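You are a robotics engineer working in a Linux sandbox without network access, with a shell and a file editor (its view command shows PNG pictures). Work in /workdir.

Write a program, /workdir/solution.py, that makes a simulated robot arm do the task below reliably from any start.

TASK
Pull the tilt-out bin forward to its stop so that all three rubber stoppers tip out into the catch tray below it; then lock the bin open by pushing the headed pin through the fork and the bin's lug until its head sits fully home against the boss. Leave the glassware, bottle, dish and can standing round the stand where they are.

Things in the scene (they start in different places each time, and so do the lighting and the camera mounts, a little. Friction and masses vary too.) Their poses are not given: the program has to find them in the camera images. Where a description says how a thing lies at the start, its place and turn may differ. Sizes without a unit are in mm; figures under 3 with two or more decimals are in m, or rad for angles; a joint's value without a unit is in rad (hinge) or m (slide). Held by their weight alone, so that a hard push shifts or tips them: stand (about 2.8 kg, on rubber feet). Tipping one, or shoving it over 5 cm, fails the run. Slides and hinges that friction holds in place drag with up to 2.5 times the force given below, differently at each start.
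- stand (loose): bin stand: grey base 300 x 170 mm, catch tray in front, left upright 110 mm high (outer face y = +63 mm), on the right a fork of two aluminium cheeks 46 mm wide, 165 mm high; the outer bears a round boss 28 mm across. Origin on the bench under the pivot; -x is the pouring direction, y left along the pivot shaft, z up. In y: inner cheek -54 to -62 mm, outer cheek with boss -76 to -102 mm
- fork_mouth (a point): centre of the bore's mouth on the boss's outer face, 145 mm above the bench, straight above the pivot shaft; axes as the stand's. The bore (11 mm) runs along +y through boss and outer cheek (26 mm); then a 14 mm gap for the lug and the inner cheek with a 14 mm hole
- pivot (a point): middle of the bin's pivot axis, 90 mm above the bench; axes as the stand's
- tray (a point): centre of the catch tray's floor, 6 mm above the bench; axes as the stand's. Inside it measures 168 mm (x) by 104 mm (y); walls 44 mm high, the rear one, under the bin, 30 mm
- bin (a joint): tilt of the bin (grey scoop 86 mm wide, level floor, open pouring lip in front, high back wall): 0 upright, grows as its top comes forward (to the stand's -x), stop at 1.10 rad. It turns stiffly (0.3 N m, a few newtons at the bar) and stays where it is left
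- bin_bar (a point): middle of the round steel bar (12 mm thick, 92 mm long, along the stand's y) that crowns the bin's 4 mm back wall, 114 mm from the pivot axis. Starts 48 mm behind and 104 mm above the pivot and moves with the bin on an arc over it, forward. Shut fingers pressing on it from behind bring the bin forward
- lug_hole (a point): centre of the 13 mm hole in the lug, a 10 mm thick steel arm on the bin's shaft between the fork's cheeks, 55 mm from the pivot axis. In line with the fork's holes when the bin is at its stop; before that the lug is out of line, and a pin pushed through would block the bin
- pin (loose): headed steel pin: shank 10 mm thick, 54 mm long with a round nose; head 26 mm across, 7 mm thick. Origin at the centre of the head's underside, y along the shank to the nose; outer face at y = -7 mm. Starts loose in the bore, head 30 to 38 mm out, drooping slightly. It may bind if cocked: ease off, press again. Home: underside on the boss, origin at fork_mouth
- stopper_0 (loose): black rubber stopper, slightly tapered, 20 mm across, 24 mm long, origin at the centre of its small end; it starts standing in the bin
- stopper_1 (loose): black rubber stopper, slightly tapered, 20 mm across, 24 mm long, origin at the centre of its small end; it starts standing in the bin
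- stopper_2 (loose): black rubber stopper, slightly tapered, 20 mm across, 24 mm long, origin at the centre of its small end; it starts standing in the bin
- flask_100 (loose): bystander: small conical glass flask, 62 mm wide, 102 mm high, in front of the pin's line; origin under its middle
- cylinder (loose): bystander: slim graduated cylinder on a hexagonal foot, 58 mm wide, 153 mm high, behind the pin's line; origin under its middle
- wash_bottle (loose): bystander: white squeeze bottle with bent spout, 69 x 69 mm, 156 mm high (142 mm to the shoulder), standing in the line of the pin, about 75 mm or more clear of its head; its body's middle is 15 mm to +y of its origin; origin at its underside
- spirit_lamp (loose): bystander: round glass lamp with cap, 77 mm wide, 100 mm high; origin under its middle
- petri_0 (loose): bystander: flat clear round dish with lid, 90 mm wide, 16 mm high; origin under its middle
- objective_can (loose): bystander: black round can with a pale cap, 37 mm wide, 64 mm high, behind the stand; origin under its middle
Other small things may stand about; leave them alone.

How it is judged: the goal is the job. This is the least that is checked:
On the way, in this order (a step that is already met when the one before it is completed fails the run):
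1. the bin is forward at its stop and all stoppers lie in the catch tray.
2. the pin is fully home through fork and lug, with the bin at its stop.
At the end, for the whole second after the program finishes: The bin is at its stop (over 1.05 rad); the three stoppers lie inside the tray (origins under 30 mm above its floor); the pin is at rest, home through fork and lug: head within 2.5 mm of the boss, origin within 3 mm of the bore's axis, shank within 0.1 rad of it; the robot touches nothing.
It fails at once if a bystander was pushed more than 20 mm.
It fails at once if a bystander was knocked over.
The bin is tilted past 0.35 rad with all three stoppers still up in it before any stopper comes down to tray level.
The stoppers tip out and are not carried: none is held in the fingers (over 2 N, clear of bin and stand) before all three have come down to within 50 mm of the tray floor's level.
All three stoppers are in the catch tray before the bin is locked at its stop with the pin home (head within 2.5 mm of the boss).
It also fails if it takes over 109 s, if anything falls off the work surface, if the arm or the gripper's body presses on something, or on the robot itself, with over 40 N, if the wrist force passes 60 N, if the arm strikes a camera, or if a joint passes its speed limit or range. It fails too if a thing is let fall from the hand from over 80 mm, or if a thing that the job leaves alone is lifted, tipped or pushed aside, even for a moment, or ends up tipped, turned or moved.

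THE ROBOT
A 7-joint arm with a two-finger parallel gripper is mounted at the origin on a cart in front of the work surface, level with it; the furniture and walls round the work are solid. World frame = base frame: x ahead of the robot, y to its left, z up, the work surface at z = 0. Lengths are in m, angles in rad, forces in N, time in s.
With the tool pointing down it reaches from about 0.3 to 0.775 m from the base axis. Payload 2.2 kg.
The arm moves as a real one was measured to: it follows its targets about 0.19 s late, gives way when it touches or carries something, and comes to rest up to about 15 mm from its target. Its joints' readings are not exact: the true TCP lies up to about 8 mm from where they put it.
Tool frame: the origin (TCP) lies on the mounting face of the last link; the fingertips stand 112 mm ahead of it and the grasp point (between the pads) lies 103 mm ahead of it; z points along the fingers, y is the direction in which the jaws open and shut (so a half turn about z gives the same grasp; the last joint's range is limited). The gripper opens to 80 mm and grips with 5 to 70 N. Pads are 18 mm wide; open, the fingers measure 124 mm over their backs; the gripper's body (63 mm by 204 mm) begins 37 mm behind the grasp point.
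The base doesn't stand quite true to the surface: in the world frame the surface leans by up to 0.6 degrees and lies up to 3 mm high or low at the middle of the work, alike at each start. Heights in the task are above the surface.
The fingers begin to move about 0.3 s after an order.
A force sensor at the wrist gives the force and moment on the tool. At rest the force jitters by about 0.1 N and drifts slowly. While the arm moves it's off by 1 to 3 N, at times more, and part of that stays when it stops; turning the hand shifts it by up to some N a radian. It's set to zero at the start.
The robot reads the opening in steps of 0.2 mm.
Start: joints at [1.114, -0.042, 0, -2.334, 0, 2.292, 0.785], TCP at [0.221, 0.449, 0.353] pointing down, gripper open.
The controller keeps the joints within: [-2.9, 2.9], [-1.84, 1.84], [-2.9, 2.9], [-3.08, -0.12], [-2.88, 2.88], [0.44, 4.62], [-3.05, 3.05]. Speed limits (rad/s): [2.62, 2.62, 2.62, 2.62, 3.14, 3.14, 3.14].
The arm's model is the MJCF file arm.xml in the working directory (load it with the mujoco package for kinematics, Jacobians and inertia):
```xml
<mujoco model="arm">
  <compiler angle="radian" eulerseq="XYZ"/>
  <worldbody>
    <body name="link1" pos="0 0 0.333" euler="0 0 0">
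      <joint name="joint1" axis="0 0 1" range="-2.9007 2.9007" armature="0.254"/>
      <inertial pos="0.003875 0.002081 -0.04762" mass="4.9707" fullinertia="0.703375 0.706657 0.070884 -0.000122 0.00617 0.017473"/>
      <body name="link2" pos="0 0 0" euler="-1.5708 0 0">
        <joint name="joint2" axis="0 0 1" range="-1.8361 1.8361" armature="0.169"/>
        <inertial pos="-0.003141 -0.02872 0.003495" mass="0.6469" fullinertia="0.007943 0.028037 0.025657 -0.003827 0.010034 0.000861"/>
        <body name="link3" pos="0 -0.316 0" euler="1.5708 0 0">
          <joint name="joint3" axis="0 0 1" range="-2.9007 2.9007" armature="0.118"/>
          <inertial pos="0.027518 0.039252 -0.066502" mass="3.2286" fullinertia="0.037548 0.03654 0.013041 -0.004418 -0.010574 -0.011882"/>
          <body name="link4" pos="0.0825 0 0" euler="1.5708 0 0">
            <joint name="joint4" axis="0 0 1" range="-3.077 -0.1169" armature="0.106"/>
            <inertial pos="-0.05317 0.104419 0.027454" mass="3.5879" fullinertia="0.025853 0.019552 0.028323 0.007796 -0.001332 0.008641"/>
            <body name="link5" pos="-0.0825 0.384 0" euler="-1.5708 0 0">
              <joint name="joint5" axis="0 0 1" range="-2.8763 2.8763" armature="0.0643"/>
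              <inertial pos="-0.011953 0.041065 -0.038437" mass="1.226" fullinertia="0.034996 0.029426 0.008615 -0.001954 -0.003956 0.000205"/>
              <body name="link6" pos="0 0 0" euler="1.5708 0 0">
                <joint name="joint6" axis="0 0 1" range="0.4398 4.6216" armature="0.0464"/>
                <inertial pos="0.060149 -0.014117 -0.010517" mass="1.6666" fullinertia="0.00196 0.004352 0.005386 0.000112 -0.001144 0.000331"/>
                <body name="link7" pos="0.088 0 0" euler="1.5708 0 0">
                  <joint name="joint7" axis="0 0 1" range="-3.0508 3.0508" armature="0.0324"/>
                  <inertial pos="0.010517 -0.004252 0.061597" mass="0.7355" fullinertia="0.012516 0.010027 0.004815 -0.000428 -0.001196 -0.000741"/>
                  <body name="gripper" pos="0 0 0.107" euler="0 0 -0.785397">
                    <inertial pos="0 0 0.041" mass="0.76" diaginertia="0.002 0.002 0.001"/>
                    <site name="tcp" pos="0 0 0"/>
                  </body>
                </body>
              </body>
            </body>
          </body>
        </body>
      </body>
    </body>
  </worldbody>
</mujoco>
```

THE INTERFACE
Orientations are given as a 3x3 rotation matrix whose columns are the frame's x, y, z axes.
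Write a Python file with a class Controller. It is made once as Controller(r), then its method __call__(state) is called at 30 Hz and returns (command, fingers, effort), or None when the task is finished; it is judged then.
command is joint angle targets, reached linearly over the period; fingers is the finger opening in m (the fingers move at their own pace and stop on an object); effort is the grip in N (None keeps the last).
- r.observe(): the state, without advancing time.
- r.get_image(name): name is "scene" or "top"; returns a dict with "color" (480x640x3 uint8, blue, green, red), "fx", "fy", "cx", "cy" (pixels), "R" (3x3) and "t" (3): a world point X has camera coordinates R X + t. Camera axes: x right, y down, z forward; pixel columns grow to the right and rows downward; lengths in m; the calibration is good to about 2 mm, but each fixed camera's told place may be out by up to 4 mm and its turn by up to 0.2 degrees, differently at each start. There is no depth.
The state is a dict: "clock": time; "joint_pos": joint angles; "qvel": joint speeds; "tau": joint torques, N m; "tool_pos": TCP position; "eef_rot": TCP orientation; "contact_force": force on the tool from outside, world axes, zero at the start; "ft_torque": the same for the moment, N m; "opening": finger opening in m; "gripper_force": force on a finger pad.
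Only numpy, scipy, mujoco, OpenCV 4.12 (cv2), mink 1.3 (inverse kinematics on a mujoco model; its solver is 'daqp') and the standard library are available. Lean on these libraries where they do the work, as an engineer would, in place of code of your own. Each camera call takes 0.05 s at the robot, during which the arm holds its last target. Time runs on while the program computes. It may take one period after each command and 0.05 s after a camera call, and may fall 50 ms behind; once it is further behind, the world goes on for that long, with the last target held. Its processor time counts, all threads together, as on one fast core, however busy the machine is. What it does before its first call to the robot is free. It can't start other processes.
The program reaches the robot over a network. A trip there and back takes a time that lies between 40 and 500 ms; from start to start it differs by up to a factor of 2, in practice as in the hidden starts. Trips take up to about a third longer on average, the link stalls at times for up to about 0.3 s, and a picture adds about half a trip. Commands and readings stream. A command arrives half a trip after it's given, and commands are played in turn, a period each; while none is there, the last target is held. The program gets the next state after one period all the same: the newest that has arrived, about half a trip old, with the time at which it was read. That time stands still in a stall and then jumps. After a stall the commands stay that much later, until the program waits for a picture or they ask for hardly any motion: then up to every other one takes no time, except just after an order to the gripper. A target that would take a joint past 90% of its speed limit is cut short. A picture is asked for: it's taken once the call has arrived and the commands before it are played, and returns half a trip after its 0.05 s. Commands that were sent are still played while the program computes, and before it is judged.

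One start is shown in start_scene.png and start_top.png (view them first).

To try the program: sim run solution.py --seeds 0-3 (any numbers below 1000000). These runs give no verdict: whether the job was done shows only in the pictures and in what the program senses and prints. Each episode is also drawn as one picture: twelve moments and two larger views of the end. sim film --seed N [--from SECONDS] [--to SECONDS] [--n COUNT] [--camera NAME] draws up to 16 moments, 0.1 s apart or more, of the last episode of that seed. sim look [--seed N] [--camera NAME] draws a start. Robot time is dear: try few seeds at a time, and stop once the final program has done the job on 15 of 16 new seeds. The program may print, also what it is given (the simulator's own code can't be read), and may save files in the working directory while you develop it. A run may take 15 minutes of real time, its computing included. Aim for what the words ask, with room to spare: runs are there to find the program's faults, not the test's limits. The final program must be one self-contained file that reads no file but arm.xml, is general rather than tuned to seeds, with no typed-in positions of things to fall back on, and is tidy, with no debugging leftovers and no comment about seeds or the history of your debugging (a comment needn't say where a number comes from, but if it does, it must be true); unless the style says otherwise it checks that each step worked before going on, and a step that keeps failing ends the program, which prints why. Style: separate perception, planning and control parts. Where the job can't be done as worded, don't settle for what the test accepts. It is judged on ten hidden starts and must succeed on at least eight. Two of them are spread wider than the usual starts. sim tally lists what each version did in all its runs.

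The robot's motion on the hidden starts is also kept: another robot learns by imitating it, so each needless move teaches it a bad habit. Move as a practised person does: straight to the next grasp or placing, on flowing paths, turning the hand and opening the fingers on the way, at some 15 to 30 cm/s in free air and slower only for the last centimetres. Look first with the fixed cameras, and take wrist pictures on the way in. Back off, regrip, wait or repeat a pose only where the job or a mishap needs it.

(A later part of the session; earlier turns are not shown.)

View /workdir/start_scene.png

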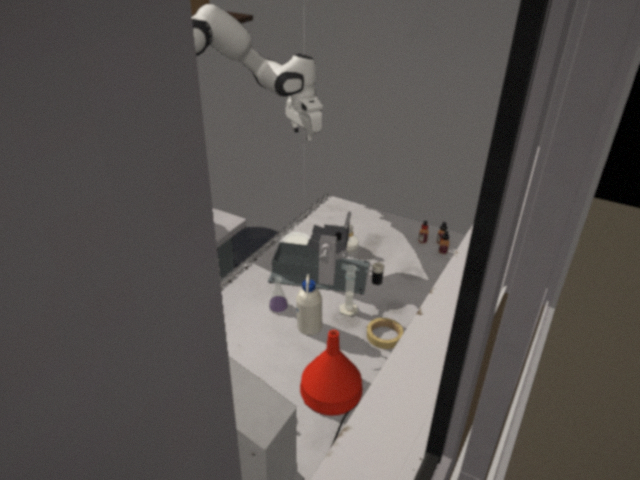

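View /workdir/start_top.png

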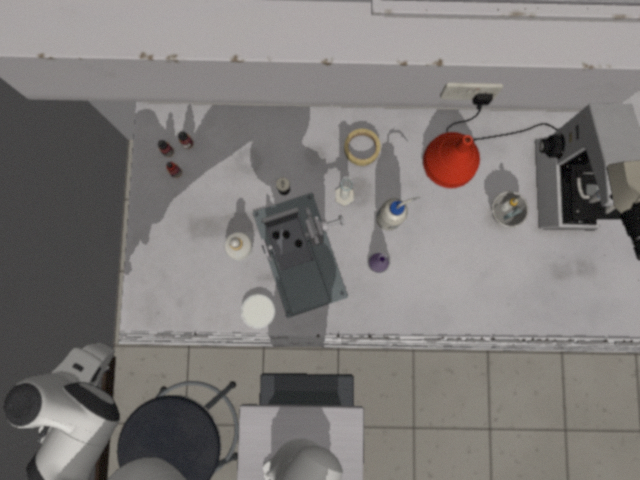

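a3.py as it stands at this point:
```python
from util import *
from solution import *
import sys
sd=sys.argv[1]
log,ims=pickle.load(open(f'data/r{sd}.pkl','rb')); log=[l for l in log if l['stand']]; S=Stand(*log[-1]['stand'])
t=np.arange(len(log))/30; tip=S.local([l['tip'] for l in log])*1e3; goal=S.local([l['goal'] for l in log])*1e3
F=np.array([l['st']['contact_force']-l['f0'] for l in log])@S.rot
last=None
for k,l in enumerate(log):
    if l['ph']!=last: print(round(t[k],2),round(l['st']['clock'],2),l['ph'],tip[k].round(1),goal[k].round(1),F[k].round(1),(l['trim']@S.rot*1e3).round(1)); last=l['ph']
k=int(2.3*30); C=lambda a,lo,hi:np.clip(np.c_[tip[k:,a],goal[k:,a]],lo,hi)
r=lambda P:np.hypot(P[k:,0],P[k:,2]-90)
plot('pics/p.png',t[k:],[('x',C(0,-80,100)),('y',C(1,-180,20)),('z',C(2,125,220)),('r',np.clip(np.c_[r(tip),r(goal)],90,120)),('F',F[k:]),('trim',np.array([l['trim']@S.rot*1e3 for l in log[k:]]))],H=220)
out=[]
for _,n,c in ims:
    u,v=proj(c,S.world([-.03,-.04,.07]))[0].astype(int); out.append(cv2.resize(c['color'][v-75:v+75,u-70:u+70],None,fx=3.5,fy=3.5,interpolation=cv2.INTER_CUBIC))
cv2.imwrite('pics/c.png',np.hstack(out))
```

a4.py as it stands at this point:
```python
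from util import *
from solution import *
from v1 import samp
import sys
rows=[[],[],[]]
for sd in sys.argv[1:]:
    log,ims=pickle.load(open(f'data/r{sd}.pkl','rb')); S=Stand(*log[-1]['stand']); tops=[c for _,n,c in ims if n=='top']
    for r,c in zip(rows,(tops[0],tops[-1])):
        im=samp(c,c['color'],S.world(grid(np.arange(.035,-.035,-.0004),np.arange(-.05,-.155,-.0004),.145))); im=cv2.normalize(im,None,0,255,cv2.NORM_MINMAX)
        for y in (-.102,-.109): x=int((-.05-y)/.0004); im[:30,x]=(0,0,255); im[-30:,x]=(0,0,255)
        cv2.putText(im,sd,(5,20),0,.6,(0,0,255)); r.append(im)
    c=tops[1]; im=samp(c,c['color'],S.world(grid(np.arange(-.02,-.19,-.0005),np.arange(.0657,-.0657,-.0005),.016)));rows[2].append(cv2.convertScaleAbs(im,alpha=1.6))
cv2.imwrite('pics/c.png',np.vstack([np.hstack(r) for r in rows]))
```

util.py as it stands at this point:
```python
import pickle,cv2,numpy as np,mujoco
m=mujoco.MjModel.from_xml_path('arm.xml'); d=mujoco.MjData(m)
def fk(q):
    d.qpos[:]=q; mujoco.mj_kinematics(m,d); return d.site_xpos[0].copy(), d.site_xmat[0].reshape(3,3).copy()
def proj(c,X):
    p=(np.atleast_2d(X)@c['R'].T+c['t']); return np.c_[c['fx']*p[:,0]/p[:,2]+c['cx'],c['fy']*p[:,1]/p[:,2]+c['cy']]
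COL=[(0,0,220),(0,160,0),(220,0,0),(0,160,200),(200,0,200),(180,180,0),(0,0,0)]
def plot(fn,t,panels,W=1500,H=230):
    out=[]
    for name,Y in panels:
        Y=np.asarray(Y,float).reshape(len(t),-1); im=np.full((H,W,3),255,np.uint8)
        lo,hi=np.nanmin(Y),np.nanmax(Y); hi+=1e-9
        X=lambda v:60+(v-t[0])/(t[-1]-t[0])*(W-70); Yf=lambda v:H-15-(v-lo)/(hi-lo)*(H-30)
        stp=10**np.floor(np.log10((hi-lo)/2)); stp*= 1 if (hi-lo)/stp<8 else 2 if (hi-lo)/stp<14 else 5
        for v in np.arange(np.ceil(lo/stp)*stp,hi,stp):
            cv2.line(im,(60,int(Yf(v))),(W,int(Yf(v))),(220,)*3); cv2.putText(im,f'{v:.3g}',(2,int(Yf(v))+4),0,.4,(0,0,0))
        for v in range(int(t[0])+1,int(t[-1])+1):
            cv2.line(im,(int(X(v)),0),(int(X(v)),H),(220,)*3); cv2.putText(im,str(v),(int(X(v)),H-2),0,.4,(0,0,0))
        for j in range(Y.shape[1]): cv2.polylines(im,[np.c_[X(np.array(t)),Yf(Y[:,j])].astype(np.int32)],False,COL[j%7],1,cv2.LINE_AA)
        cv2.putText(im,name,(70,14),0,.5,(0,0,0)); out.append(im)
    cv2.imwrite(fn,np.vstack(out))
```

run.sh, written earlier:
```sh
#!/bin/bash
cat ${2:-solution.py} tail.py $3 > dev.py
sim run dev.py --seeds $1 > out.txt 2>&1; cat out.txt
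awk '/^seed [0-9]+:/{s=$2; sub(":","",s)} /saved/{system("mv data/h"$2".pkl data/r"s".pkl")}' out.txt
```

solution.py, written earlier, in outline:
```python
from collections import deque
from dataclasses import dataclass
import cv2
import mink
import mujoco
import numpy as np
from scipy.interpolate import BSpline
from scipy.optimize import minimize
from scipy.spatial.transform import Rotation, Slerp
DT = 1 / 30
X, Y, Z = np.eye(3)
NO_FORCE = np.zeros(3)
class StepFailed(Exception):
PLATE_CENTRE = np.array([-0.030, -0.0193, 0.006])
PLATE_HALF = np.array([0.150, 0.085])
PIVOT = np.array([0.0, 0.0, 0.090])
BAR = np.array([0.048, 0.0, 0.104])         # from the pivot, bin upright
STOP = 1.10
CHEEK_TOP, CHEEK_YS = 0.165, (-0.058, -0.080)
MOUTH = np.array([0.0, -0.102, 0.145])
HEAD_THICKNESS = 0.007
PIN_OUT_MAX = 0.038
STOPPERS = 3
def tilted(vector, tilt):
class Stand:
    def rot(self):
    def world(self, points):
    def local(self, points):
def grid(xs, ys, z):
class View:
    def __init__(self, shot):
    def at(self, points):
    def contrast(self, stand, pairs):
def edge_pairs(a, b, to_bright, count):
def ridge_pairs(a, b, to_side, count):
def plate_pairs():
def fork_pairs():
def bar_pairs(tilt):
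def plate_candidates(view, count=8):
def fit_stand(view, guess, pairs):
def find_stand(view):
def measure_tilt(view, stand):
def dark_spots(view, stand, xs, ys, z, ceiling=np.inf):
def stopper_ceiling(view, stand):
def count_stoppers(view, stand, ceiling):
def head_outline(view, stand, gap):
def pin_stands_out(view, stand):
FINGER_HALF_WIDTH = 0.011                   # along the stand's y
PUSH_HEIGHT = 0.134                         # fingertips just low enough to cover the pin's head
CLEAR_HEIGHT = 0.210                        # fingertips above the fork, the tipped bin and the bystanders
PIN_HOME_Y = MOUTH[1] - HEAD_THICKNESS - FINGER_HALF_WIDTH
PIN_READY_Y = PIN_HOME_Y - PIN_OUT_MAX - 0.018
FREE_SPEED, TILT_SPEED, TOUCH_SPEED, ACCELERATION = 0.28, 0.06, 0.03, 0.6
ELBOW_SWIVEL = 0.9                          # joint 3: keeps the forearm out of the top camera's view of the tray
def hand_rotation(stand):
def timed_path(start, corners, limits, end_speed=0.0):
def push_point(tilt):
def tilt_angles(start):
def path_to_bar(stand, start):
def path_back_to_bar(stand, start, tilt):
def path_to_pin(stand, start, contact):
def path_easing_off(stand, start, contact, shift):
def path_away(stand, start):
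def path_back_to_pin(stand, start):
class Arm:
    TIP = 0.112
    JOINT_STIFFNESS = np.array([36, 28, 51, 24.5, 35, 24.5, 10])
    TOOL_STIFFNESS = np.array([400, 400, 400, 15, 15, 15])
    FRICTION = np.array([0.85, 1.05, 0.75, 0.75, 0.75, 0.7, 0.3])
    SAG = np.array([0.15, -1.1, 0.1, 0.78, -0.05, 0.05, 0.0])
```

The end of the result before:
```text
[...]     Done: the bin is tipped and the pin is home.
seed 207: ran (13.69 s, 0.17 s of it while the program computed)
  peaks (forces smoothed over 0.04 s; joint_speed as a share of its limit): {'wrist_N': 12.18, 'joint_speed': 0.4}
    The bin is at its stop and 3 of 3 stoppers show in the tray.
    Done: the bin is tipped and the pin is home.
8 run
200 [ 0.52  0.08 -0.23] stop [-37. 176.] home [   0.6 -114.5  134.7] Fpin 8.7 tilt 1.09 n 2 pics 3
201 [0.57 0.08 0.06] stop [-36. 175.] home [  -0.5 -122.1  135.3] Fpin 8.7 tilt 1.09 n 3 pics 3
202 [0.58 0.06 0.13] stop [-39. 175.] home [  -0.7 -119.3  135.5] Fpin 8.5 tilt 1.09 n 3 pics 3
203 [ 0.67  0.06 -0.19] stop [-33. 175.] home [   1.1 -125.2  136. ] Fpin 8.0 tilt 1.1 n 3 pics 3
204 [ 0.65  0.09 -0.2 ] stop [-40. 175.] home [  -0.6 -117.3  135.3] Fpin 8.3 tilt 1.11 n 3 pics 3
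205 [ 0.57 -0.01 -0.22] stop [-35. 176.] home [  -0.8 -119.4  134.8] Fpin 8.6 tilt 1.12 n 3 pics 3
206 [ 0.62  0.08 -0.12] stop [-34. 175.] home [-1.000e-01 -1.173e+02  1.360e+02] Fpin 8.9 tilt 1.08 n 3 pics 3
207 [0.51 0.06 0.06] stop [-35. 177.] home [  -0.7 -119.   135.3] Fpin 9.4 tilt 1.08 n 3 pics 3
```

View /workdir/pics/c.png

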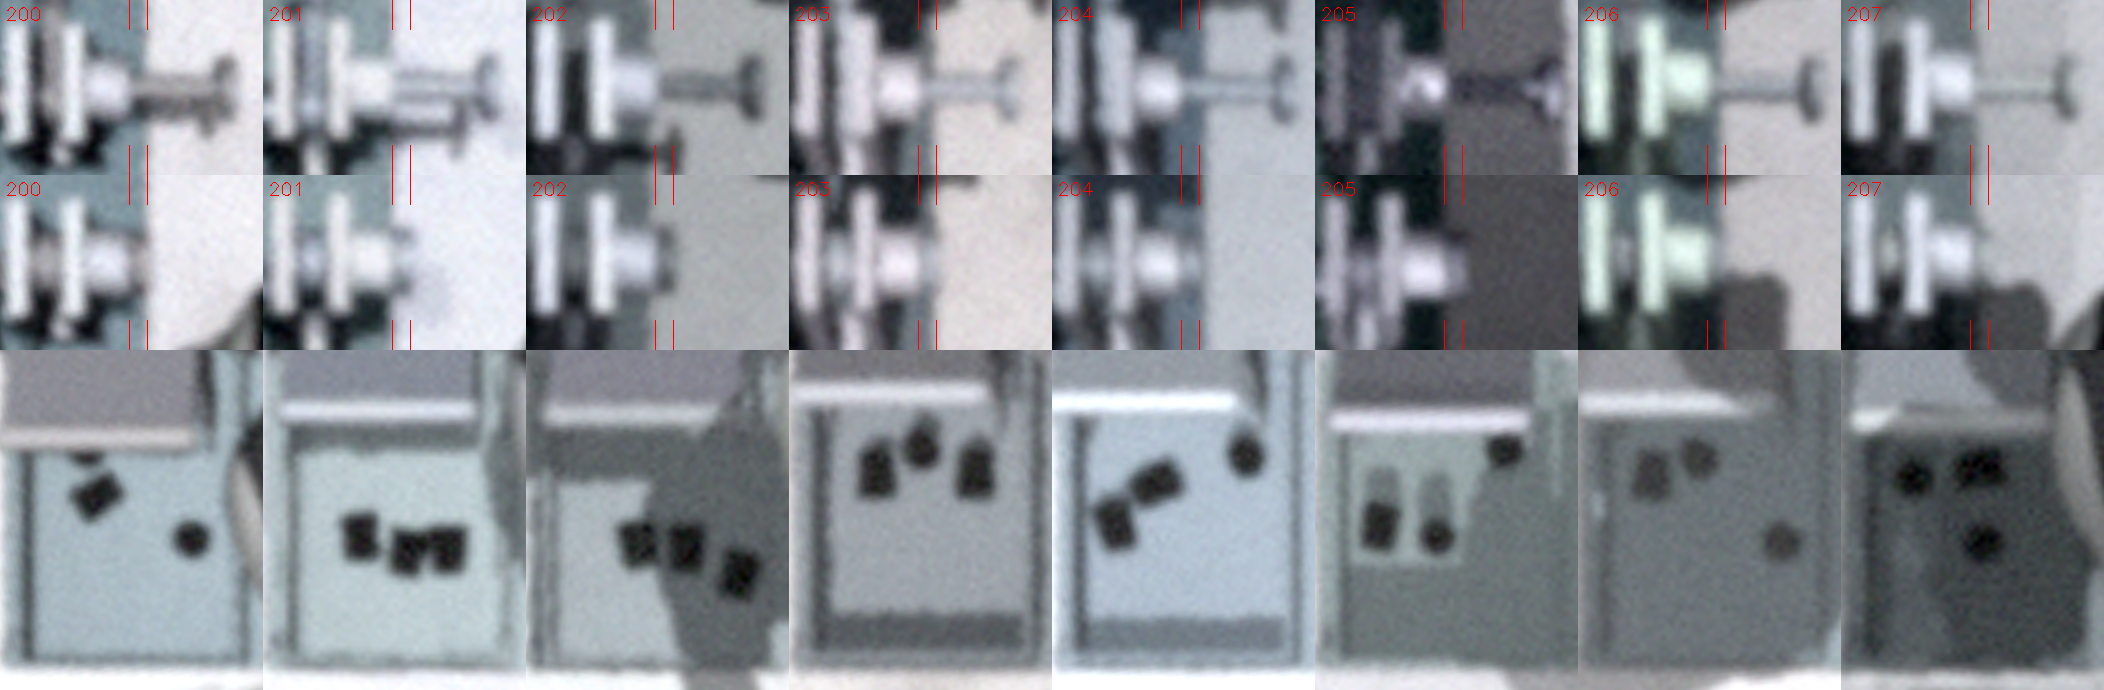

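```bash
cd /workdir; cat > t7.py <<'E'
from solution import *
import pickle,sys
for sd in sys.argv[1:]:
    log,ims=pickle.load(open(f'data/r{sd}.pkl','rb')); S=Stand(*log[-1]['stand']); V=[View(c) for _,n,c in ims if n=='top']
    T=np.arange(-.05,1.22,.01); sc=np.array([V[1].contrast(S,bar_pairs(t)) for t in T]); c=stopper_ceiling(V[0],S)
    turn=np.linspace(0,2*np.pi,12,endpoint=False); ring=np.c_[np.cos(turn),np.sin(turn),0*turn]
    sp=dark_spots(V[1],S,(-.168,-.062),(-.044,.045),.018)[:3]
    con=[round(float(np.median(V[1].at(S.world(p+.019*ring)[None]))-l),2) for p,l in sp]
    print(sd,'stand',round(V[0].contrast(S,np.concatenate([plate_pairs(),fork_pairs(),bar_pairs(0)],1)),2),'bar',sc.max().round(2),T[sc.argmax()].round(2),'other',sc[T<1].max().round(2),'ring',con,'lvl',[round(float(l-c),2) for p,l in sp],'head',round(max(head_outline(V[-1],S,g) for g in np.arange(.006,.042,.002)),2))
E
python t7.py {0..6} {100..107} {200..207}; python a3.py 203 >/dev/null; ls pics/*_203.png; cp pics/film_*_203.png pics/d.png
```

View /workdir/pics/d.png

View /workdir/pics/p.png

```text
0 stand 0.47 bar 0.8 1.1 other 0.29 ring [1.28, 1.16, 1.09] lvl [-0.49, -0.35, -0.35] head -0.01
1 stand 0.57 bar 0.75 1.08 other 0.15 ring [1.1, 1.04, 1.17] lvl [-0.9, -0.79, -0.59] head 0.05
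2 stand 0.54 bar 0.69 1.1 other 0.26 ring [1.34, 1.38, 1.11] lvl [-0.54, -0.52, -0.49] head -0.02
3 stand 0.45 bar 0.82 1.09 other 0.28 ring [1.24, 1.21, 1.07] lvl [-0.48, -0.47, -0.33] head 0.04
4 stand 0.53 bar 0.67 1.09 other 0.21 ring [1.46, 1.43, 1.41] lvl [-0.52, -0.48, -0.47] head 0.01
5 stand 0.58 bar 0.8 1.09 other 0.24 ring [1.08, 1.23, 1.3] lvl [-0.75, -0.52, -0.52] head 0.05
6 stand 0.4 bar 0.75 1.09 other 0.23 ring [0.61, 0.82, 0.89] lvl [-0.45, -0.4, -0.36] head 0.12
100 stand 0.44 bar 0.73 1.08 other 0.27 ring [0.71, 0.64, 0.67] lvl [-0.31, -0.3, -0.28] head 0.01
101 stand 0.48 bar 0.75 1.09 other 0.32 ring [1.29, 1.29, 1.28] lvl [-0.86, -0.82, -0.81] head 0.13
102 stand 0.4 bar 0.71 1.08 other 0.21 ring [0.52, 0.44, 0.88] lvl [-0.47, -0.42, -0.32] head 0.15
103 stand 0.5 bar 0.84 1.09 other 0.15 ring [1.19, 1.2, 0.84] lvl [-0.89, -0.52, -0.48] head 0.73
104 stand 0.49 bar 0.66 1.08 other 0.19 ring [1.27, 1.26, 1.19] lvl [-0.46, -0.45, -0.44] head 0.14
105 stand 0.48 bar 0.79 1.09 other 0.32 ring [1.44, 1.39, 0.99] lvl [-0.66, -0.5, -0.22] head 0.02
106 stand 0.48 bar 0.76 1.11 other 0.09 ring [1.35, 1.18, 1.14] lvl [-0.34, -0.31, -0.22] head 0.01
107 stand 0.42 bar 0.81 1.08 other 0.21 ring [1.29, 1.24, 1.52] lvl [-0.62, -0.58, -0.55] head 0.08
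200 stand 0.5 bar 0.65 1.09 other 0.25 ring [1.34, 1.24, 0.47] lvl [-0.52, -0.38, 0.24] head 0.13
201 stand 0.46 bar 0.82 1.09 other 0.22 ring [1.46, 1.44, 1.39] lvl [-0.63, -0.6, -0.54] head 0.11
202 stand 0.54 bar 0.7 1.09 other 0.21 ring [1.17, 1.04, 1.24] lvl [-0.9, -0.79, -0.52] head 0.09
203 stand 0.53 bar 0.75 1.1 other 0.24 ring [1.21, 1.14, 1.07] lvl [-0.48, -0.45, -0.4] head 0.07
204 stand 0.5 bar 0.73 1.11 other 0.26 ring [1.24, 1.06, 1.17] lvl [-0.51, -0.49, -0.44] head 0.0
205 stand 0.47 bar 0.83 1.12 other 0.13 ring [0.96, 0.96, 0.8] lvl [-0.23, -0.2, -0.15] head 0.01
206 stand 0.48 bar 0.74 1.08 other 0.06 ring [0.51, 0.52, 0.49] lvl [-0.44, -0.43, -0.41] head 0.0
207 stand 0.51 bar 0.51 1.09 other 0.18 ring [1.16, 1.04, 0.94] lvl [-0.97, -0.78, -0.77] head 0.04
pics/film_40_203.png
```

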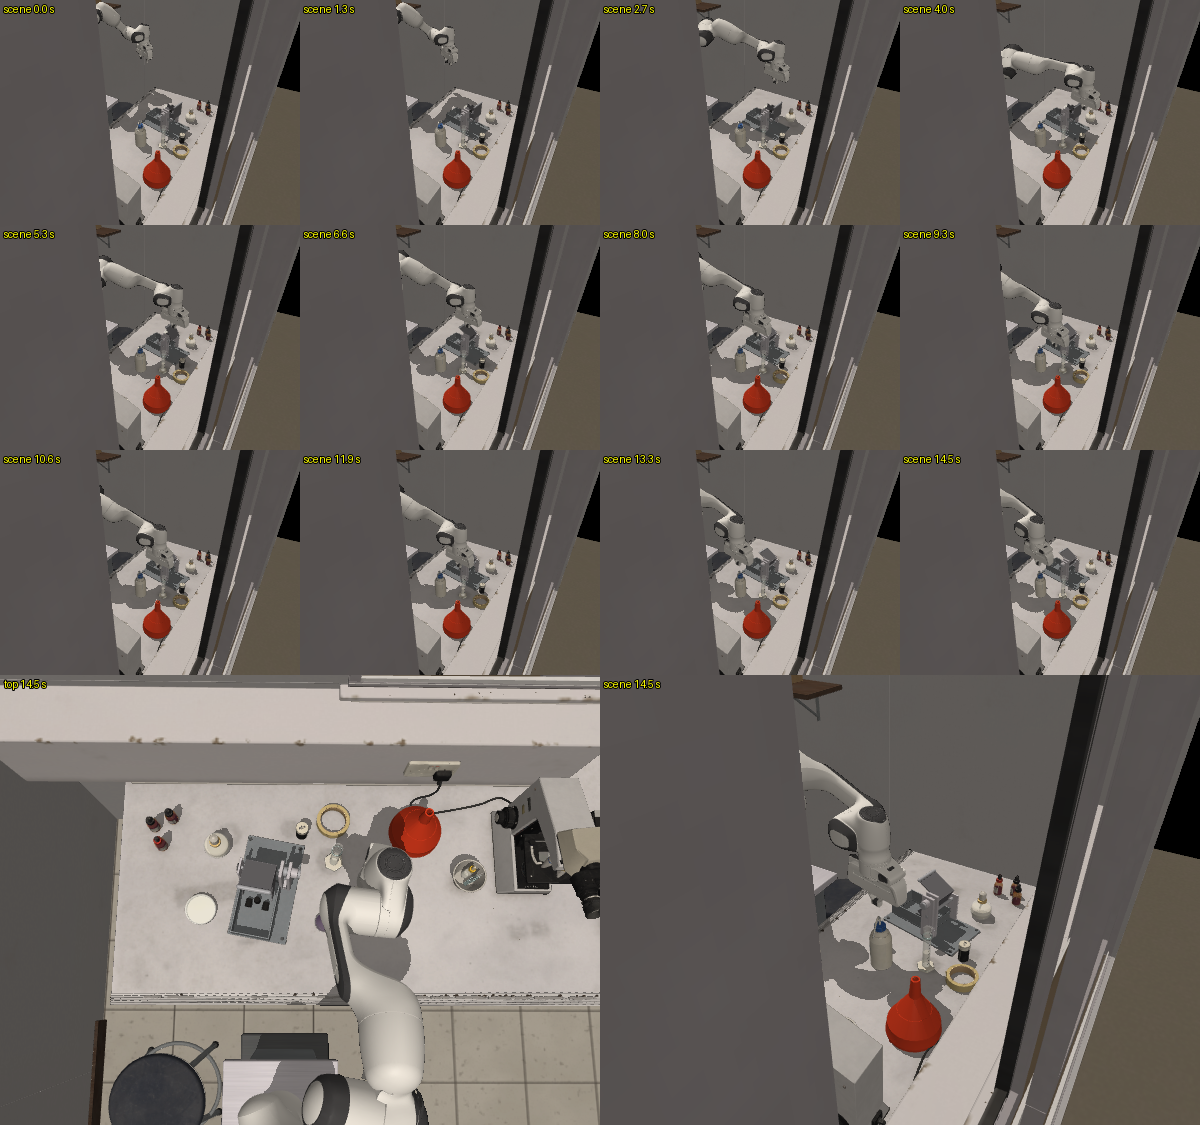

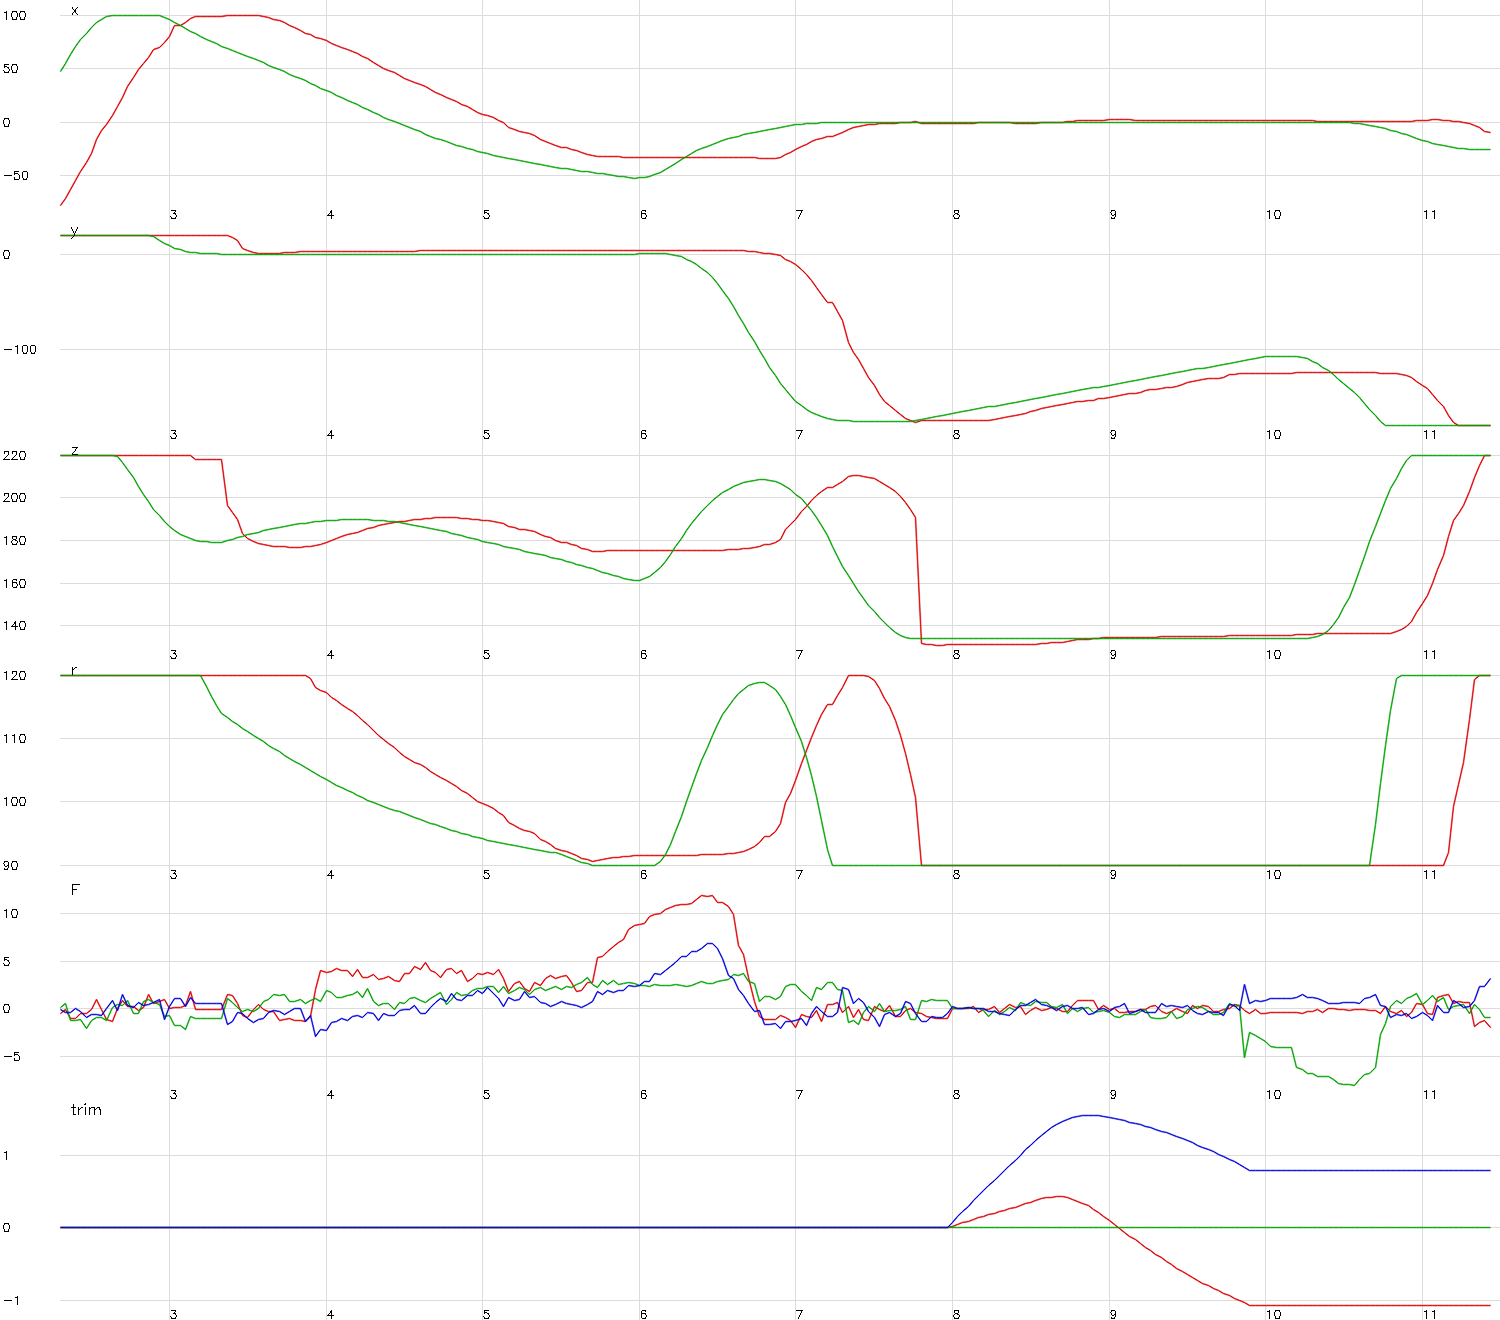

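```bash
cd /workdir; ./run.sh 208-214 | grep -v -E "picture|saved|printed"; sim run solution.py --seeds 215; python a4.py {208..214}; python a5.py {208..214}
python - <<'E'
from util import *
from solution import Stand
import glob
o=[]
for sd in range(200,215):
    log,ims=pickle.load(open(f'data/r{sd}.pkl','rb')); S=Stand(*log[-1]['stand']); T=[c for _,n,c in ims if n=='top']
    u,v=proj(T[0],S.world([0,-.06,.03]))[0].astype(int); a,b=[cv2.cvtColor(c['color'][v-80:v+80,u-100:u+100],6) for c in (T[0],T[-1])]
    o.append(cv2.resize(np.dstack([a,b,b]),None,fx=2,fy=2,interpolation=cv2.INTER_CUBIC))
cv2.imwrite('pics/d.png',np.vstack([np.hstack(o[i:i+5]) for i in (0,5,10)]))
im=cv2.imread(glob.glob('pics/film_*_215.png')[0]); cv2.imwrite('pics/e.png',cv2.resize(im[675:],None,fx=1.7,fy=1.7,interpolation=cv2.INTER_CUBIC))
E
```

View /workdir/pics/c.png

View /workdir/pics/d.png

View /workdir/pics/e.png

```text
seed 208: ran (14.23 s, 0.17 s of it while the program computed)
  peaks (forces smoothed over 0.04 s; joint_speed as a share of its limit): {'wrist_N': 13.19, 'joint_speed': 0.37}
    The bin is at its stop and 3 of 3 stoppers show in the tray.
    Done: the bin is tipped and the pin is home.
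seed 209: ran (15.37 s, 0.17 s of it while the program computed)
  peaks (forces smoothed over 0.04 s; joint_speed as a share of its limit): {'wrist_N': 14.27, 'joint_speed': 0.38}
    The bin is at its stop and 3 of 3 stoppers show in the tray.
    Done: the bin is tipped and the pin is home.
seed 210: ran (15.49 s, 0.19 s of it while the program computed)
  peaks (forces smoothed over 0.04 s; joint_speed as a share of its limit): {'wrist_N': 14.37, 'joint_speed': 0.4}
    The bin is at its stop and 3 of 3 stoppers show in the tray.
    Done: the bin is tipped and the pin is home.
seed 211: ran (15.94 s, 0.19 s of it while the program computed)
  peaks (forces smoothed over 0.04 s; joint_speed as a share of its limit): {'wrist_N': 14.75, 'joint_speed': 0.39}
    The bin is at its stop and 3 of 3 stoppers show in the tray.
    Done: the bin is tipped and the pin is home.
seed 212: ran (14.89 s, 0.18 s of it while the program computed)
  peaks (forces smoothed over 0.04 s; joint_speed as a share of its limit): {'wrist_N': 14.76, 'joint_speed': 0.37}
    The bin is at its stop and 3 of 3 stoppers show in the tray.
    Done: the bin is tipped and the pin is home.
seed 213: ran (14.53 s, 0.17 s of it while the program computed)
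  peaks (forces smoothed over 0.04 s; joint_speed as a share of its limit): {'wrist_N': 13.64, 'joint_speed': 0.35}
    The bin is at its stop and 3 of 3 stoppers show in the tray.
    Done: the bin is tipped and the pin is home.
seed 214: ran (14.58 s, 0.16 s of it while the program computed)
  peaks (forces smoothed over 0.04 s; joint_speed as a share of its limit): {'wrist_N': 14.19, 'joint_speed': 0.37}
    The bin is at its stop and 3 of 3 stoppers show in the tray.
    Done: the bin is tipped and the pin is home.
7 run
seed 215: ran (14.27 s, 0.16 s of it while the program computed)
  peaks (forces smoothed over 0.04 s; joint_speed as a share of its limit): {'wrist_N': 15.65, 'joint_speed': 0.39}
  printed:
    The bin is at its stop and 3 of 3 stoppers show in the tray.
    Done: the bin is tipped and the pin is home.
seed 215 drawn, picture: /workdir/pics/film_48_215.png
1 run
208 [0.56 0.11 0.03] stop [-36. 175.] home [  -0.4 -119.7  135.4] Fpin 8.5 tilt 1.09 n 3 pics 3
209 [ 0.57 -0.01 -0.34] stop [-35. 176.] home [   0.6 -114.1  134.8] Fpin 8.3 tilt 1.08 n 3 pics 3
210 [0.51 0.08 0.08] stop [-36. 176.] home [  -0.7 -112.6  135.4] Fpin 9.2 tilt 1.09 n 3 pics 3
211 [ 0.53 -0.1   0.1 ] stop [-35. 176.] home [  -0.5 -121.5  135.7] Fpin 9.6 tilt 1.08 n 3 pics 3
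212 [0.57 0.09 0.19] stop [-38. 175.] home [  -0.7 -120.5  135.2] Fpin 8.9 tilt 1.1 n 3 pics 3
213 [ 0.63  0.01 -0.07] stop [-33. 175.] home [  -0.  -121.5  135.5] Fpin 8.1 tilt 1.09 n 3 pics 3
214 [0.59 0.09 0.28] stop [-35. 175.] home [  -0.2 -119.   135.7] Fpin 8.5 tilt 1.09 n 3 pics 3
```

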